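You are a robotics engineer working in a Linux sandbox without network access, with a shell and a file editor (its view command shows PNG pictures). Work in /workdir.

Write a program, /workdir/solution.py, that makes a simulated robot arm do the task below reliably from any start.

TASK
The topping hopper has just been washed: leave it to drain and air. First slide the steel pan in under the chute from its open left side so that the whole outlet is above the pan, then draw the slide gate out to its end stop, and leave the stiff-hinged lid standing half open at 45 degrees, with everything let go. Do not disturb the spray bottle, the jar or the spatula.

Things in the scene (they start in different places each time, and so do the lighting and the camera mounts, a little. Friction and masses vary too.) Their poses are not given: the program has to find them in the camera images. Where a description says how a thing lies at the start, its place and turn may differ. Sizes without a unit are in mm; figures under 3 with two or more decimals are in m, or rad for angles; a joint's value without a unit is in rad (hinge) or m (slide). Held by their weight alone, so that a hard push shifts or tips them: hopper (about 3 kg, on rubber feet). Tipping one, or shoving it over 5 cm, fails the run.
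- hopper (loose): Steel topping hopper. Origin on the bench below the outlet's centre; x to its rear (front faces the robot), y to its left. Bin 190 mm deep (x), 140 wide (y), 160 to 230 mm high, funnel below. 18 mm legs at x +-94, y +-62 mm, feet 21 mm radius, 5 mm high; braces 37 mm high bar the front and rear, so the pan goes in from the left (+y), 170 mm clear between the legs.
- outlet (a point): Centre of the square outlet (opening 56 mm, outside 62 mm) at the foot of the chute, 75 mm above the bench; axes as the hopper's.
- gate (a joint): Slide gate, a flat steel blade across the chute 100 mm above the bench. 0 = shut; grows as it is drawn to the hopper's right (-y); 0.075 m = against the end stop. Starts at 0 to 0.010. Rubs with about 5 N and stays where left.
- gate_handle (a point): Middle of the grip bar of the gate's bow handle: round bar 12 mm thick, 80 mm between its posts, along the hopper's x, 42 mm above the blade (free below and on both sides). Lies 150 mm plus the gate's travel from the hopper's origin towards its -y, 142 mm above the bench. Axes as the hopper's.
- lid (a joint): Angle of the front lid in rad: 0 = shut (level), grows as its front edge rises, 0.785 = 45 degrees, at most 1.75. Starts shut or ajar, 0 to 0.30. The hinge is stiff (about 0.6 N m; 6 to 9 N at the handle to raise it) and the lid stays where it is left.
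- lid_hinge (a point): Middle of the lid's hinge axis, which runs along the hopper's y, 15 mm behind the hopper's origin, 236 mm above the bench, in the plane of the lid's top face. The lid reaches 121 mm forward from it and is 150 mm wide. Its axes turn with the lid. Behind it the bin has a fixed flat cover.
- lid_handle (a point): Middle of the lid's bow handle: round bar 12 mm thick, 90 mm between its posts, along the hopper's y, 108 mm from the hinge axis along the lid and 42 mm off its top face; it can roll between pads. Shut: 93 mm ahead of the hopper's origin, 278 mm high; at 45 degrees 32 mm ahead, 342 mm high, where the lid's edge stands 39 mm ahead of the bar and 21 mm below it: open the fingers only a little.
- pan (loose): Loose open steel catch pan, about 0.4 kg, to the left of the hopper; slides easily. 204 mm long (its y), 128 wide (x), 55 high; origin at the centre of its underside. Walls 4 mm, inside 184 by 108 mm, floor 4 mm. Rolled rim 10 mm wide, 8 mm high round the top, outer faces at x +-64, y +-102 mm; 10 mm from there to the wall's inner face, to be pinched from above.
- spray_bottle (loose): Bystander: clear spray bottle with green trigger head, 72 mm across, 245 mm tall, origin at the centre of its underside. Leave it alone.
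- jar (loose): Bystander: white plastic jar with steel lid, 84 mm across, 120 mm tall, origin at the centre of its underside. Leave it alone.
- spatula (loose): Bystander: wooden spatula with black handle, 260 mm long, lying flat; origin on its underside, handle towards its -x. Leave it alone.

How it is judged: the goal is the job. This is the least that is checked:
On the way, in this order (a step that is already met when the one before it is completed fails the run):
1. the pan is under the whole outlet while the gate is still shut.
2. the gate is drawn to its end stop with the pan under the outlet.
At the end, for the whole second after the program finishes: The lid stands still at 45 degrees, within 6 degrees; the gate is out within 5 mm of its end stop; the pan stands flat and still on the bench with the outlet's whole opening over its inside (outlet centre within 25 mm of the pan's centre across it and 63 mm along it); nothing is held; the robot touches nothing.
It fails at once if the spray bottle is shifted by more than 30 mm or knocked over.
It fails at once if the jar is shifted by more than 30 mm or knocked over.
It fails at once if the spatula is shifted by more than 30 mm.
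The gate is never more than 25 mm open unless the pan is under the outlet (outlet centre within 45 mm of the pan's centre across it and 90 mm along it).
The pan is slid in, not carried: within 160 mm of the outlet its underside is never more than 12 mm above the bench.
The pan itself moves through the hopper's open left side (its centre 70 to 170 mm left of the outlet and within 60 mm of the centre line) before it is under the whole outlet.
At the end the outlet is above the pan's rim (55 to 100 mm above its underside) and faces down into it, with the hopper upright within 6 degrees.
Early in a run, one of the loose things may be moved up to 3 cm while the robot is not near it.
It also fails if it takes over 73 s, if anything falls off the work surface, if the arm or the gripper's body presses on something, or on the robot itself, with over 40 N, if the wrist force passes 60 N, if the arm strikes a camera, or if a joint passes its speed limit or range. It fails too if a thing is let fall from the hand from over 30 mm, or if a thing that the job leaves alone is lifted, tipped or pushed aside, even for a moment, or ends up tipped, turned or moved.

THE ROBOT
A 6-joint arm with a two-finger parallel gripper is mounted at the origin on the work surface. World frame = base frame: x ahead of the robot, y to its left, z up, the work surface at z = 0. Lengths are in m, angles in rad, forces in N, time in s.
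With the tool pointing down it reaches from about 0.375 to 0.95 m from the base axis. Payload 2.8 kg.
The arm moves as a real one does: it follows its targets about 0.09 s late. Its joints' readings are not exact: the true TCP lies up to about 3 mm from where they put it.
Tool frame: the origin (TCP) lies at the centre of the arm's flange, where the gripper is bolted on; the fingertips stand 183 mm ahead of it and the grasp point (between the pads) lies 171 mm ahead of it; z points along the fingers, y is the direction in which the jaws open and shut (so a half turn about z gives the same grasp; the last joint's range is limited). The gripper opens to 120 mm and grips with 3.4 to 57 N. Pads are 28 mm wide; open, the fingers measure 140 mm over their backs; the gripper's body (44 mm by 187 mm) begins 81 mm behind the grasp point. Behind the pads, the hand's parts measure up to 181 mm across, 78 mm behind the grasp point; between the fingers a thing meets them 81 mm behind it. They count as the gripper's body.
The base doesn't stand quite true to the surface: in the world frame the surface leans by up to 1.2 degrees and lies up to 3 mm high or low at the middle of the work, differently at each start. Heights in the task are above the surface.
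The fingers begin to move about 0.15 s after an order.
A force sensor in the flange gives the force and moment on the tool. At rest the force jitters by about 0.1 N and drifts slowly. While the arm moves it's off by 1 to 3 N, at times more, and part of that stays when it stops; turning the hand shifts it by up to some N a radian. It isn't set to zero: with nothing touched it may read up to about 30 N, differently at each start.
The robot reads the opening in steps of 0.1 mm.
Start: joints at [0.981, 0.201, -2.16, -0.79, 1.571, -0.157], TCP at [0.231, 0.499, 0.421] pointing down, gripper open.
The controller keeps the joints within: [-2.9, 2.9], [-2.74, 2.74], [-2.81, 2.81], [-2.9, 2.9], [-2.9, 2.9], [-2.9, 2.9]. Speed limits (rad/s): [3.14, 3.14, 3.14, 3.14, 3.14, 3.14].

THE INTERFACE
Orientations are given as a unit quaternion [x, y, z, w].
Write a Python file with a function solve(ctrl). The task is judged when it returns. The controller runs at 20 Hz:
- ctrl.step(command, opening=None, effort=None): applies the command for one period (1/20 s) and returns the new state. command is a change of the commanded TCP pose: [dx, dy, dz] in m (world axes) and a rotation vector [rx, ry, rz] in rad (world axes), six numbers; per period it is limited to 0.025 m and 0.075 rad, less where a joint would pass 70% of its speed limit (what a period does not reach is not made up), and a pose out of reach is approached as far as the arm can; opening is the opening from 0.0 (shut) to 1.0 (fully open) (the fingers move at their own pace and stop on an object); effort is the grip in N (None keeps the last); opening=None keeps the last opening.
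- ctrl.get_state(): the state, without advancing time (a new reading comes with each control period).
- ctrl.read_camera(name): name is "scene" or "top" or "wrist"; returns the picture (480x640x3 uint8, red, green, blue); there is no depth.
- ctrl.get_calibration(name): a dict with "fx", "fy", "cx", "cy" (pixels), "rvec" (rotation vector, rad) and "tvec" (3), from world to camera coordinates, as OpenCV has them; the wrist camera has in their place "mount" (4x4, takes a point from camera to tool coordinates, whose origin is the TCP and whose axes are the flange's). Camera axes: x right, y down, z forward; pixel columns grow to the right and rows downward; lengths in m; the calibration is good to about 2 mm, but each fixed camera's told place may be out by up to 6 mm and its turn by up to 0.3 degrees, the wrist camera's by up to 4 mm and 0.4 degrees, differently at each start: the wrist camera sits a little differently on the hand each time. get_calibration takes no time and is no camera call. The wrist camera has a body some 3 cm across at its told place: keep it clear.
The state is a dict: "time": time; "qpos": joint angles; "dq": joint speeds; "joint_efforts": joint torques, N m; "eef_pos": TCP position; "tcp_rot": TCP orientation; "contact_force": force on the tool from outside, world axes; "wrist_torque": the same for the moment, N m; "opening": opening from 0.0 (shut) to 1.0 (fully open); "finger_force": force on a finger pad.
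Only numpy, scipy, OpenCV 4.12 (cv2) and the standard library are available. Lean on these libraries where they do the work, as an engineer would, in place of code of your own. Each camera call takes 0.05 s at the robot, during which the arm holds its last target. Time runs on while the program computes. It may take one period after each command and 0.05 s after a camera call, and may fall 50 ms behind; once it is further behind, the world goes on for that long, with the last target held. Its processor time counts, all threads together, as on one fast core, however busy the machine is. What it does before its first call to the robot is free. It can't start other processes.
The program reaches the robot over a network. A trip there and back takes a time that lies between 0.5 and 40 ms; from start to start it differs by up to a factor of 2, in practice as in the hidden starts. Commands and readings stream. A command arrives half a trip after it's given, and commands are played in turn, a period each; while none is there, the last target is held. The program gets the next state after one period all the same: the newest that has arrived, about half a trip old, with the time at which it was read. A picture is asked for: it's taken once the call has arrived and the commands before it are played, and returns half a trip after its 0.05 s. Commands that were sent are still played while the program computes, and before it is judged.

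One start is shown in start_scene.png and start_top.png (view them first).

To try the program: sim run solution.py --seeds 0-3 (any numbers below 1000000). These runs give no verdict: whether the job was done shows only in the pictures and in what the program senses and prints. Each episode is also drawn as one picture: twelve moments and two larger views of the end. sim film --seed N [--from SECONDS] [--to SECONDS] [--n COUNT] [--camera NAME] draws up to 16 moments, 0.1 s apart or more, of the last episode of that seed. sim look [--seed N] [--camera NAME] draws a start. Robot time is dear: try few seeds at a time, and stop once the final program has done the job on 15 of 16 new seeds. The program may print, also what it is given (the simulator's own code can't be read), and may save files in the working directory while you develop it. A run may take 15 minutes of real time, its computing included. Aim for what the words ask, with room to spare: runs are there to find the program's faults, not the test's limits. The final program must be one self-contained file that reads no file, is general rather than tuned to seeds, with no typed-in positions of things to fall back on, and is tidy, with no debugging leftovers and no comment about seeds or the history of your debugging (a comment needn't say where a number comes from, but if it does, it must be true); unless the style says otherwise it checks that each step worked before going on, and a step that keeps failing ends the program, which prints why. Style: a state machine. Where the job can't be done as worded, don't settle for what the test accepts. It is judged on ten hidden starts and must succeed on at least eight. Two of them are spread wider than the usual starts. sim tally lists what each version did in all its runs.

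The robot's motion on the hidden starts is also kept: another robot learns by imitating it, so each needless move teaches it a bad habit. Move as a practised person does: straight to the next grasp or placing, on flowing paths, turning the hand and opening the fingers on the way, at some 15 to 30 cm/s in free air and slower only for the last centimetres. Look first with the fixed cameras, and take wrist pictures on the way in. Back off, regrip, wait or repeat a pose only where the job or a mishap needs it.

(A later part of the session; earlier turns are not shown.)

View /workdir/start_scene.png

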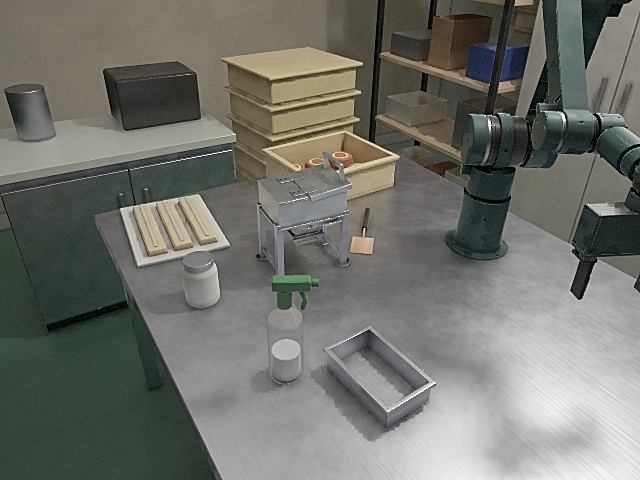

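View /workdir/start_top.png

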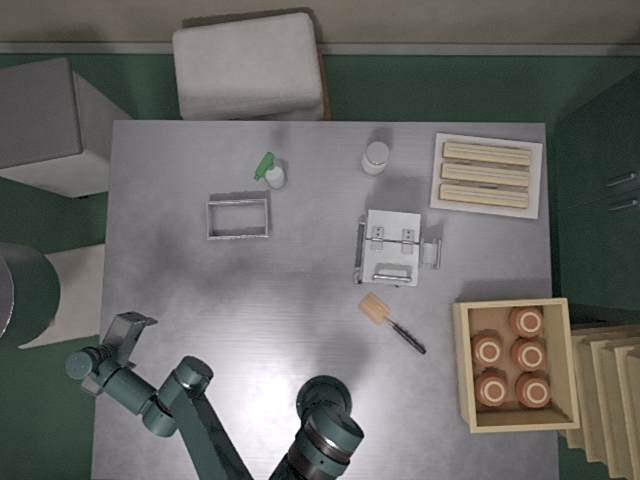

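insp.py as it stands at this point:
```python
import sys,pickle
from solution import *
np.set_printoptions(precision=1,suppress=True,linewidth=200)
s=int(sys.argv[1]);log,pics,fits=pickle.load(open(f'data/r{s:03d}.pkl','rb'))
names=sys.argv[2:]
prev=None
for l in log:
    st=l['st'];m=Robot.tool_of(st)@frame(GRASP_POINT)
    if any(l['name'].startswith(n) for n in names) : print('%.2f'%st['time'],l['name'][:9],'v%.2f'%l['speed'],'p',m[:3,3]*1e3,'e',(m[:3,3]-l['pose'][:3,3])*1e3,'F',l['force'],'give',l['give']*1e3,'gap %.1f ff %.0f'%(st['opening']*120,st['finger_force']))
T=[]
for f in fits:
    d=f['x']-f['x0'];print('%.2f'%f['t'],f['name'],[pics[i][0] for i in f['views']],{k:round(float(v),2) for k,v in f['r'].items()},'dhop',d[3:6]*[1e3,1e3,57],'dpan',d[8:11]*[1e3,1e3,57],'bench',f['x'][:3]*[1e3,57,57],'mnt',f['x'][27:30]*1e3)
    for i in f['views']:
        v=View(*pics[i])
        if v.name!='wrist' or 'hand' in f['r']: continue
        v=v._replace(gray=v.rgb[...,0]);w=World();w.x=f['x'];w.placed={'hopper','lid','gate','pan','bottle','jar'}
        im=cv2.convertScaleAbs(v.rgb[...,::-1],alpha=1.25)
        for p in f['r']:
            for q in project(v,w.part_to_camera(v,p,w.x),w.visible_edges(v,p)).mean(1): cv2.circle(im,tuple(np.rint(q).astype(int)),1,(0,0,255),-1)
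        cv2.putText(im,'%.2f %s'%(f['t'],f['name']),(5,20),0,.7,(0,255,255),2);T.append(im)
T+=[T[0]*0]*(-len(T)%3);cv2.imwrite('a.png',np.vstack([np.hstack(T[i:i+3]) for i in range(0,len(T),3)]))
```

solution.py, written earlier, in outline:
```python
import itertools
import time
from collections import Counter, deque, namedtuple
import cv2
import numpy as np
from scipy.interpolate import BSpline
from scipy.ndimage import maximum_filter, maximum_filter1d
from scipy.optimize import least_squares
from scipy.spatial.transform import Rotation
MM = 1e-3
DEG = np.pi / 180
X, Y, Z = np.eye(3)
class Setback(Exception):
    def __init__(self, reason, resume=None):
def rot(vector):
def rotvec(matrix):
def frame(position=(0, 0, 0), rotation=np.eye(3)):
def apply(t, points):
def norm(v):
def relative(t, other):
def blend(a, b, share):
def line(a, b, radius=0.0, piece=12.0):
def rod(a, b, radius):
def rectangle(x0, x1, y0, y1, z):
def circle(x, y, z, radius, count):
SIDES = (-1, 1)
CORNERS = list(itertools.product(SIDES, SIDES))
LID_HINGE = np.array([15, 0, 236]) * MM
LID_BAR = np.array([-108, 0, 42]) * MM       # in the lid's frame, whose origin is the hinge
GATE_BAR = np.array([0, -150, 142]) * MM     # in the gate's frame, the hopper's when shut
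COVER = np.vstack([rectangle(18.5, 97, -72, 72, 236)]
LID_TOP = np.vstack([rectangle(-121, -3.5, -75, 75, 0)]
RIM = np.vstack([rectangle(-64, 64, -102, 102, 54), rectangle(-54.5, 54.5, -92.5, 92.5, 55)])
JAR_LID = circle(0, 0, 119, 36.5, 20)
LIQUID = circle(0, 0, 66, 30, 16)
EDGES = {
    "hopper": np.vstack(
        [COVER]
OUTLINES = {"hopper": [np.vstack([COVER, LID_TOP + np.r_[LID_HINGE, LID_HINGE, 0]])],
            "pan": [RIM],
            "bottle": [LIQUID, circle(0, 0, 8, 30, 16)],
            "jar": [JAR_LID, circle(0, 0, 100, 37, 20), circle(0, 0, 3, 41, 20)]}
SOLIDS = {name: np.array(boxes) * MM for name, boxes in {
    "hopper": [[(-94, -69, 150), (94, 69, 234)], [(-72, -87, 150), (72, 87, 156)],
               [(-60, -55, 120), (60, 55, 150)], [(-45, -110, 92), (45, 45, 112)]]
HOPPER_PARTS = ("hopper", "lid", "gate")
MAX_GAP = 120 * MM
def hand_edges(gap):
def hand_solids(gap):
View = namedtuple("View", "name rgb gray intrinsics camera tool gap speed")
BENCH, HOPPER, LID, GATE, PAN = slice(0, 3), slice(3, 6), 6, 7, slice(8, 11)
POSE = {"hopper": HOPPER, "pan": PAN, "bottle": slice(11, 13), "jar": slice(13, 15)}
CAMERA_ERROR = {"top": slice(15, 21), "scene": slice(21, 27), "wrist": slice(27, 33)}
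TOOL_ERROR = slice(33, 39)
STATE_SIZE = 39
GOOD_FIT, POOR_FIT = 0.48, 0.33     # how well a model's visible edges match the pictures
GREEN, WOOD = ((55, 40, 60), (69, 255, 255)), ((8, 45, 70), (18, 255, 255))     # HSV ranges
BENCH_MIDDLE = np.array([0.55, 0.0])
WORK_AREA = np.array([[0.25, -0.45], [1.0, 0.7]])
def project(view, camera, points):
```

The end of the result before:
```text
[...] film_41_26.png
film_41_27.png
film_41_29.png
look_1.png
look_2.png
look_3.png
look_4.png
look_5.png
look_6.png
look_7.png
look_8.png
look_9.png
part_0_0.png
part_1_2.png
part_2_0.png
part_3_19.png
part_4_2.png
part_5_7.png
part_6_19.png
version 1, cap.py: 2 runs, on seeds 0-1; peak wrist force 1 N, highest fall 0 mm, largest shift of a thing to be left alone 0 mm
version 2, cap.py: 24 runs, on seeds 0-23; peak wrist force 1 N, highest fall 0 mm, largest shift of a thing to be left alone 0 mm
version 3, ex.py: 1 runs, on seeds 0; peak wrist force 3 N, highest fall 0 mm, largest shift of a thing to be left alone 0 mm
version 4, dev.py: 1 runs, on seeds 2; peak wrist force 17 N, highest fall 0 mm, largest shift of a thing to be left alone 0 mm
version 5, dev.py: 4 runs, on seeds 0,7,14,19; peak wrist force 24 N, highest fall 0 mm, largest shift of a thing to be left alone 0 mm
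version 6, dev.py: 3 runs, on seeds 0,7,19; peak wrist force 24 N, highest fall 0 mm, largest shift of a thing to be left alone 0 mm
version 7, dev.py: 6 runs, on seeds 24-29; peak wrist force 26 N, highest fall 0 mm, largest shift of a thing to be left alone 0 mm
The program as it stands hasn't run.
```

```bash
cd /workdir && cat > am.py <<'E'
import pickle,sys
from solution import *
np.set_printoptions(precision=1,suppress=True,linewidth=200)
for s in (0,2,7,14,19,24,25,26,27,29):
    log,pics,fits=pickle.load(open(f'data/r{s:03d}.pkl','rb'))
    tops=[View(*p) for p in pics if p[0]=='top']
    tops=[v._replace(gray=cv2.log(cv2.GaussianBlur(np.float32(cv2.cvtColor(v.rgb,cv2.COLOR_RGB2GRAY)),(0,0),.6)+20)) for v in tops]
    w=World();w.x=[f for f in fits if f['name']=='survey'][-1]['x'];x0=w.x
    x1=[f for f in fits if f['name']=='grasp_pan'][-1]['x']
    old,new=tops[:2];o=[]
    P=[apply(w.frame(name), np.array(point)) for name, point in (("hopper", (0.04, -0.02, 0.236)), ("bottle", (0, 0, 0.23)), ("jar", (0, 0, 0.12)))]
    for u,v in np.rint(project(old,w.camera(old),np.array(P))):
        m=cv2.matchTemplate(cv2.getRectSubPix(new.gray,(87,87),(u,v)),cv2.getRectSubPix(old.gray,(37,37),(u,v)),cv2.TM_CCOEFF_NORMED)
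        o.append('%s %.2f (%.2f)'%(np.array(cv2.minMaxLoc(m)[3])-25,m.max(),m[25,25]))
    print(s,len(tops),(x1-x0)[3:6]*[1e3,1e3,57],(x1-x0)[11:15]*1e3,o)
E
OPENBLAS_NUM_THREADS=1 python3 am.py; OPENBLAS_NUM_THREADS=1 python3 insp.py 27 slide | awk 'NR%3==1 || /dhop/' | cut -c1-190
```

```text
0 2 [11.4 11.1 -0.2] [ 2.  -1.6  2.1 -0.9] ['[-5 -3] 0.93 (0.16)', '[0 0] 1.00 (1.00)', '[0 0] 1.00 (1.00)']
2 2 [2.9 2.4 0. ] [2.7 1.8 2.2 1.9] ['[0 0] 0.99 (0.99)', '[0 0] 1.00 (1.00)', '[0 0] 1.00 (1.00)']
7 2 [ 6.6 -1.7 -0.1] [ 6.1 -2.5  5.7 -2.2] ['[0 0] 1.00 (1.00)', '[0 0] 1.00 (1.00)', '[0 0] 1.00 (1.00)']
14 2 [ 2.4 -2.3  0.2] [ 1.9 -2.2  2.3 -1.8] ['[0 0] 1.00 (1.00)', '[0 0] 1.00 (1.00)', '[0 0] 1.00 (1.00)']
19 2 [ 3.6 -5.8 -0. ] [ 3.1 -6.3  3.6 -5.9] ['[0 0] 1.00 (1.00)', '[0 0] 1.00 (1.00)', '[0 0] 1.00 (1.00)']
24 2 [22.9 -8.  -0.1] [-0.7 -6.5 -0.5 -6.8] ['[ 1 -8] 0.95 (0.38)', '[0 0] 1.00 (1.00)', '[0 0] 0.88 (0.88)']
25 2 [ 4.1 -0.5 -0. ] [ 3.9 -0.6  3.8 -0.7] ['[0 0] 1.00 (1.00)', '[0 0] 1.00 (1.00)', '[0 0] 1.00 (1.00)']
26 2 [-22.9  -4.8  -0.1] [ 4.3 -6.5  4.5 -6.1] ['[-1  9] 0.79 (0.00)', '[0 0] 0.96 (0.96)', '[0 0] 0.98 (0.98)']
27 2 [  9.6 -20.8  -0.5] [-1.4  1.  -1.7  0.9] ['[0 0] 1.00 (1.00)', '[0 0] 1.00 (1.00)', '[0 0] 1.00 (1.00)']
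29 2 [25.8 -4.7  0.2] [-2.  -0.6 -2.5 -0.7] ['[  1 -10] 0.89 (0.25)', '[0 0] 1.00 (1.00)', '[0 0] 0.99 (0.99)']
4.18 slide_pan v0.03 p [492.4 326.2  51.6] e [-0.7  0.2 -0.3] F [-0.4 -0.5 -0.5] give [ 0.2 -0.  -0.1] gap 10.1 ff 25
4.33 slide_pan v0.14 p [493.7 321.4  51.5] e [0.2 6.  0.4] F [-1.7  1.1  0.6] give [ 0.5 -0.  -0.3] gap 10.1 ff 25
4.48 slide_pan v0.18 p [495.3 300.4  51.3] e [2.2 9.7 0.1] F [-0.3  3.9  9.3] give [-0.5 -0.   0.4] gap 10.1 ff 25
4.63 slide_pan v0.18 p [492.9 272.6  51. ] e [ 1.1  9.  -1. ] F [0.6 2.7 8.1] give [-1.5 -0.   1.3] gap 10.1 ff 25
4.78 slide_pan v0.18 p [491.8 245.4  50.7] e [-0.2  8.7 -1.3] F [0.6 1.3 3.1] give [-1.   0.   1.4] gap 10.1 ff 25
4.93 slide_pan v0.18 p [491.6 218.4  50.8] e [-1.5  8.8 -0.9] F [0.4 1.1 0.2] give [0.  0.  1.4] gap 10.1 ff 25
5.08 slide_pan v0.18 p [494.4 192.3  52.7] e [0.2 9.6 1.8] F [ 1.7  0.7 -2.2] give [0.5 0.  0.7] gap 10.1 ff 25
5.23 slide_pan v0.18 p [494.7 165.2  51.7] e [0.7 9.6 1.8] F [ 0.5  0.3 -1.4] give [-0.1  0.   0.1] gap 10.1 ff 25
5.38 slide_pan v0.18 p [494.8 138.3  50.9] e [0.9 9.6 2. ] F [ 0.9  0.7 -1.9] give [-0.6 -0.  -0.6] gap 10.1 ff 25
5.53 slide_pan v0.18 p [495.1 111.2  50.1] e [1.2 9.6 2. ] F [ 0.1  1.3 -1.9] give [-1.  -0.  -1.2] gap 10.1 ff 25
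5.68 slide_pan v0.18 p [495.7  84.1  49.3] e [1.4 9.4 2.1] F [ 1.3  1.5 -1.8] give [-1.3 -0.  -1.7] gap 10.1 ff 25
5.83 slide_pan v0.18 p [496.5  56.5  49. ] e [1.8 8.8 2.6] F [ 0.1  0.9 -1.1] give [-1.6 -0.  -2.2] gap 10.1 ff 25
5.98 slide_pan v0.17 p [497.4  29.   48.7] e [2.1 8.3 3. ] F [1.1 1.3 0.6] give [-2.  -0.  -2.3] gap 10.1 ff 25
6.20 slide_pan v0.14 p [498.   -4.6  48.3] e [ 2.  -1.6  2.9] F [-0.1  1.6  1.4] give [-2.3 -0.  -2.4] gap 10.1 ff 25
6.35 slide_pan v0.12 p [498.7 -16.6  48.2] e [1.8 5.9 3. ] F [-0.3  3.3  1.9] give [-2.3 -0.  -2.4] gap 10.1 ff 25
6.50 slide_pan v0.11 p [499.2 -34.5  48. ] e [1.3 5.2 3. ] F [0.3 1.9 2.1] give [-2.2 -0.  -2.4] gap 10.1 ff 25
6.65 slide_pan v0.11 p [498.8 -51.1  47.8] e [-0.5  5.   3. ] F [-0.1  2.4  4. ] give [-1.5 -0.  -2.4] gap 10.1 ff 25
6.80 slide_pan v0.11 p [499.6 -67.5  47.6] e [-2.1  5.   3. ] F [-0.9  1.4  6.3] give [ 0.1  0.1 -2.3] gap 10.1 ff 25
6.95 slide_pan v0.11 p [502.5 -83.7  47.5] e [-2.   5.1  2.8] F [0.2 3.  5.7] give [ 1.2  0.2 -2.2] gap 10.1 ff 25
7.10 slide_pan v0.11 p [ 504.6 -100.    47.3] e [-1.8  5.2  2.6] F [-1.4  2.8  6.7] give [ 1.4  0.2 -1.9] gap 10.1 ff 25
7.25 slide_pan v0.11 p [ 506.1 -116.4   47.1] e [-1.9  5.3  2.5] F [-0.6  2.3  5.5] give [ 1.4  0.2 -1.9] gap 10.1 ff 25
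7.40 slide_pan v0.11 p [ 507.8 -132.7   47. ] e [-2.   5.3  2.5] F [0.1 2.6 5.4] give [ 1.4  0.2 -1.9] gap 10.1 ff 25
7.55 slide_pan v0.11 p [ 509.6 -149.1   46.8] e [-2.1  5.3  2.4] F [-0.3  2.7  5.2] give [ 1.4  0.2 -1.8] gap 10.1 ff 25
7.70 slide_pan v0.07 p [ 511.4 -165.3   46.6] e [-2.1  4.5  2.4] F [0.6 2.9 4. ] give [ 1.4  0.2 -1.8] gap 10.1 ff 25
0.17 survey ['top', 'scene'] {'hopper': 0.57, 'lid': 0.65, 'gate': 0.57} dhop [-0.3  1.4 -0.3] dpan [0. 0. 0.] bench [-0.3  0.4  0.7] mnt [0. 0. 0.]
0.17 survey ['top', 'scene'] {'pan': 0.56} dhop [-0.6 -0.7  0.1] dpan [2.3 0.1 0.1] bench [-1.5  0.6  0.4] mnt [0. 0. 0.]
0.17 survey ['top', 'scene'] {'bottle': 0.53} dhop [-0.5 -0.6 -0. ] dpan [-0.4 -0.6  0. ] bench [-1.4  0.5  0.3] mnt [0. 0. 0.]
0.17 survey ['top', 'scene'] {'jar': 0.59} dhop [-0.1 -0.2 -0. ] dpan [-0.1 -0.3 -0. ] bench [-1.3  0.5  0.3] mnt [0. 0. 0.]
0.17 survey ['wrist'] {'hand': 0.87} dhop [0. 0. 0.] dpan [0. 0. 0.] bench [-1.3  0.5  0.3] mnt [-1.9  0.7 -1.8]
1.99 grasp_pan ['wrist'] {'pan': 0.53} dhop [0.8 1.  0. ] dpan [ 0.2 -0.6 -0.3] bench [-0.7  0.7  0.5] mnt [-1.9  0.5 -1.8]
2.09 grasp_pan ['wrist'] {'pan': 0.53} dhop [0.8 1.  0. ] dpan [-0.1  3.2 -0.3] bench [-0.7  0.7  0.5] mnt [-1.8  0.5 -1.8]
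2.14 grasp_pan ['wrist'] {'pan': 0.32} dhop [ 0.  0. -0.] dpan [-1.6 -2.8  1.6] bench [-2.4  0.5  0.4] mnt [-2.   0.6 -1.8]
2.50 grasp_pan ['wrist'] {'pan': 0.55} dhop [0.1 0.5 0. ] dpan [-1.1  0.7 -0. ] bench [0.5 0.7 0.6] mnt [-1.9  0.5 -1.8]
2.55 grasp_pan ['wrist'] {'pan': 0.36} dhop [-0.1  0.4 -0. ] dpan [ 3.4  1.  -2.9] bench [0.6 0.6 0.6] mnt [-1.9  0.5 -1.8]
3.88 grasp_pan ['top', 'scene'] {'hopper': 0.48, 'lid': 0.5, 'gate': 0.4} dhop [ 10.7 -22.1  -0.6] dpan [0. 0. 0.] bench [0.3 0.6 0.7] mnt [-1.8  0.5 -1.8]
3.88 grasp_pan ['top', 'scene'] {'hopper': 0.42, 'lid': 0.51, 'gate': 0.5} dhop [ 10.5 -20.    0.8] dpan [0. 0. 0.] bench [0.5 0.6 0.6] mnt [-1.8  0.5 -1.8]
3.88 grasp_pan ['top', 'scene'] {'bottle': 0.53} dhop [-0.   0.1 -0. ] dpan [0. 0. 0.] bench [0.3 0.6 0.7] mnt [-1.8  0.5 -1.8]
3.88 grasp_pan ['top', 'scene'] {'bottle': 0.21} dhop [0.6 0.8 0. ] dpan [0. 0. 0.] bench [0.2 0.6 0.7] mnt [-1.8  0.5 -1.8]
3.88 grasp_pan ['top', 'scene'] {'jar': 0.61} dhop [-0.   0.1 -0. ] dpan [0. 0. 0.] bench [0.4 0.6 0.6] mnt [-1.8  0.5 -1.8]
3.88 grasp_pan ['top', 'scene'] {'jar': 0.6} dhop [-3.3  0.6 -0. ] dpan [ 0.  0. -0.] bench [0.5 0.6 0.6] mnt [-1.8  0.5 -1.8]
3.88 grasp_pan ['top', 'scene', 'wrist'] {'pan': 0.53} dhop [-1.9 -0.3  0. ] dpan [ 0.6  0.2 -0. ] bench [3.4 0.6 0.7] mnt [-1.7  0.5 -1.8]
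8.66 grasp_gate ['wrist'] {'pan': 0.53, 'hopper': 0.46} dhop [2.7 4.4 0.3] dpan [-2.5 -4.2 -0. ] bench [3.8 0.7 0.6] mnt [-1.7  0.6 -1.8]
11.27 grasp_gate ['wrist'] {'hopper': 0.53, 'lid': 0.42, 'gate': 0.52} dhop [-0.4  1.7 -0. ] dpan [-0.1  0.7 -0. ] bench [3.7 0.8 0.7] mnt [-1.6  0.5 -1.8]
11.72 grasp_gate ['wrist'] {'hopper': 0.51, 'lid': 0.53, 'gate': 0.62} dhop [-0.3  1.9  0.1] dpan [-0.1  0.4  0. ] bench [3.4 0.8 0.7] mnt [-1.7  0.6 -1.8]
14.98 grasp_lid ['wrist'] {'hopper': 0.44, 'lid': 0.0, 'gate': 0.55} dhop [0.2 0.5 0.4] dpan [-0.   0.1  0. ] bench [3.3 0.8 0.7] mnt [-1.7  0.6 -1.8]
16.30 grasp_lid ['wrist'] {'hopper': 0.5, 'lid': 0.57, 'gate': 0.59} dhop [-0.3  0.8 -0. ] dpan [-0.   0.1 -0. ] bench [3.4 0.7 0.7] mnt [-1.6  0.6 -1.8]
16.77 grasp_lid ['wrist'] {'hopper': 0.46, 'lid': 0.67, 'gate': 0.0} dhop [ 0.1  1.  -0.1] dpan [-0.  0. -0.] bench [1.9 0.7 0.7] mnt [-1.6  0.5 -1.8]
20.58 check_all ['scene', 'wrist'] {'hopper': 0.54, 'lid': 0.61, 'gate': 0.58} dhop [ 1.  -0.5 -0.1] dpan [-0.2  0.5 -0. ] bench [3.9 0.8 0.7] mnt [-1.5  0.6 -1.8]
```

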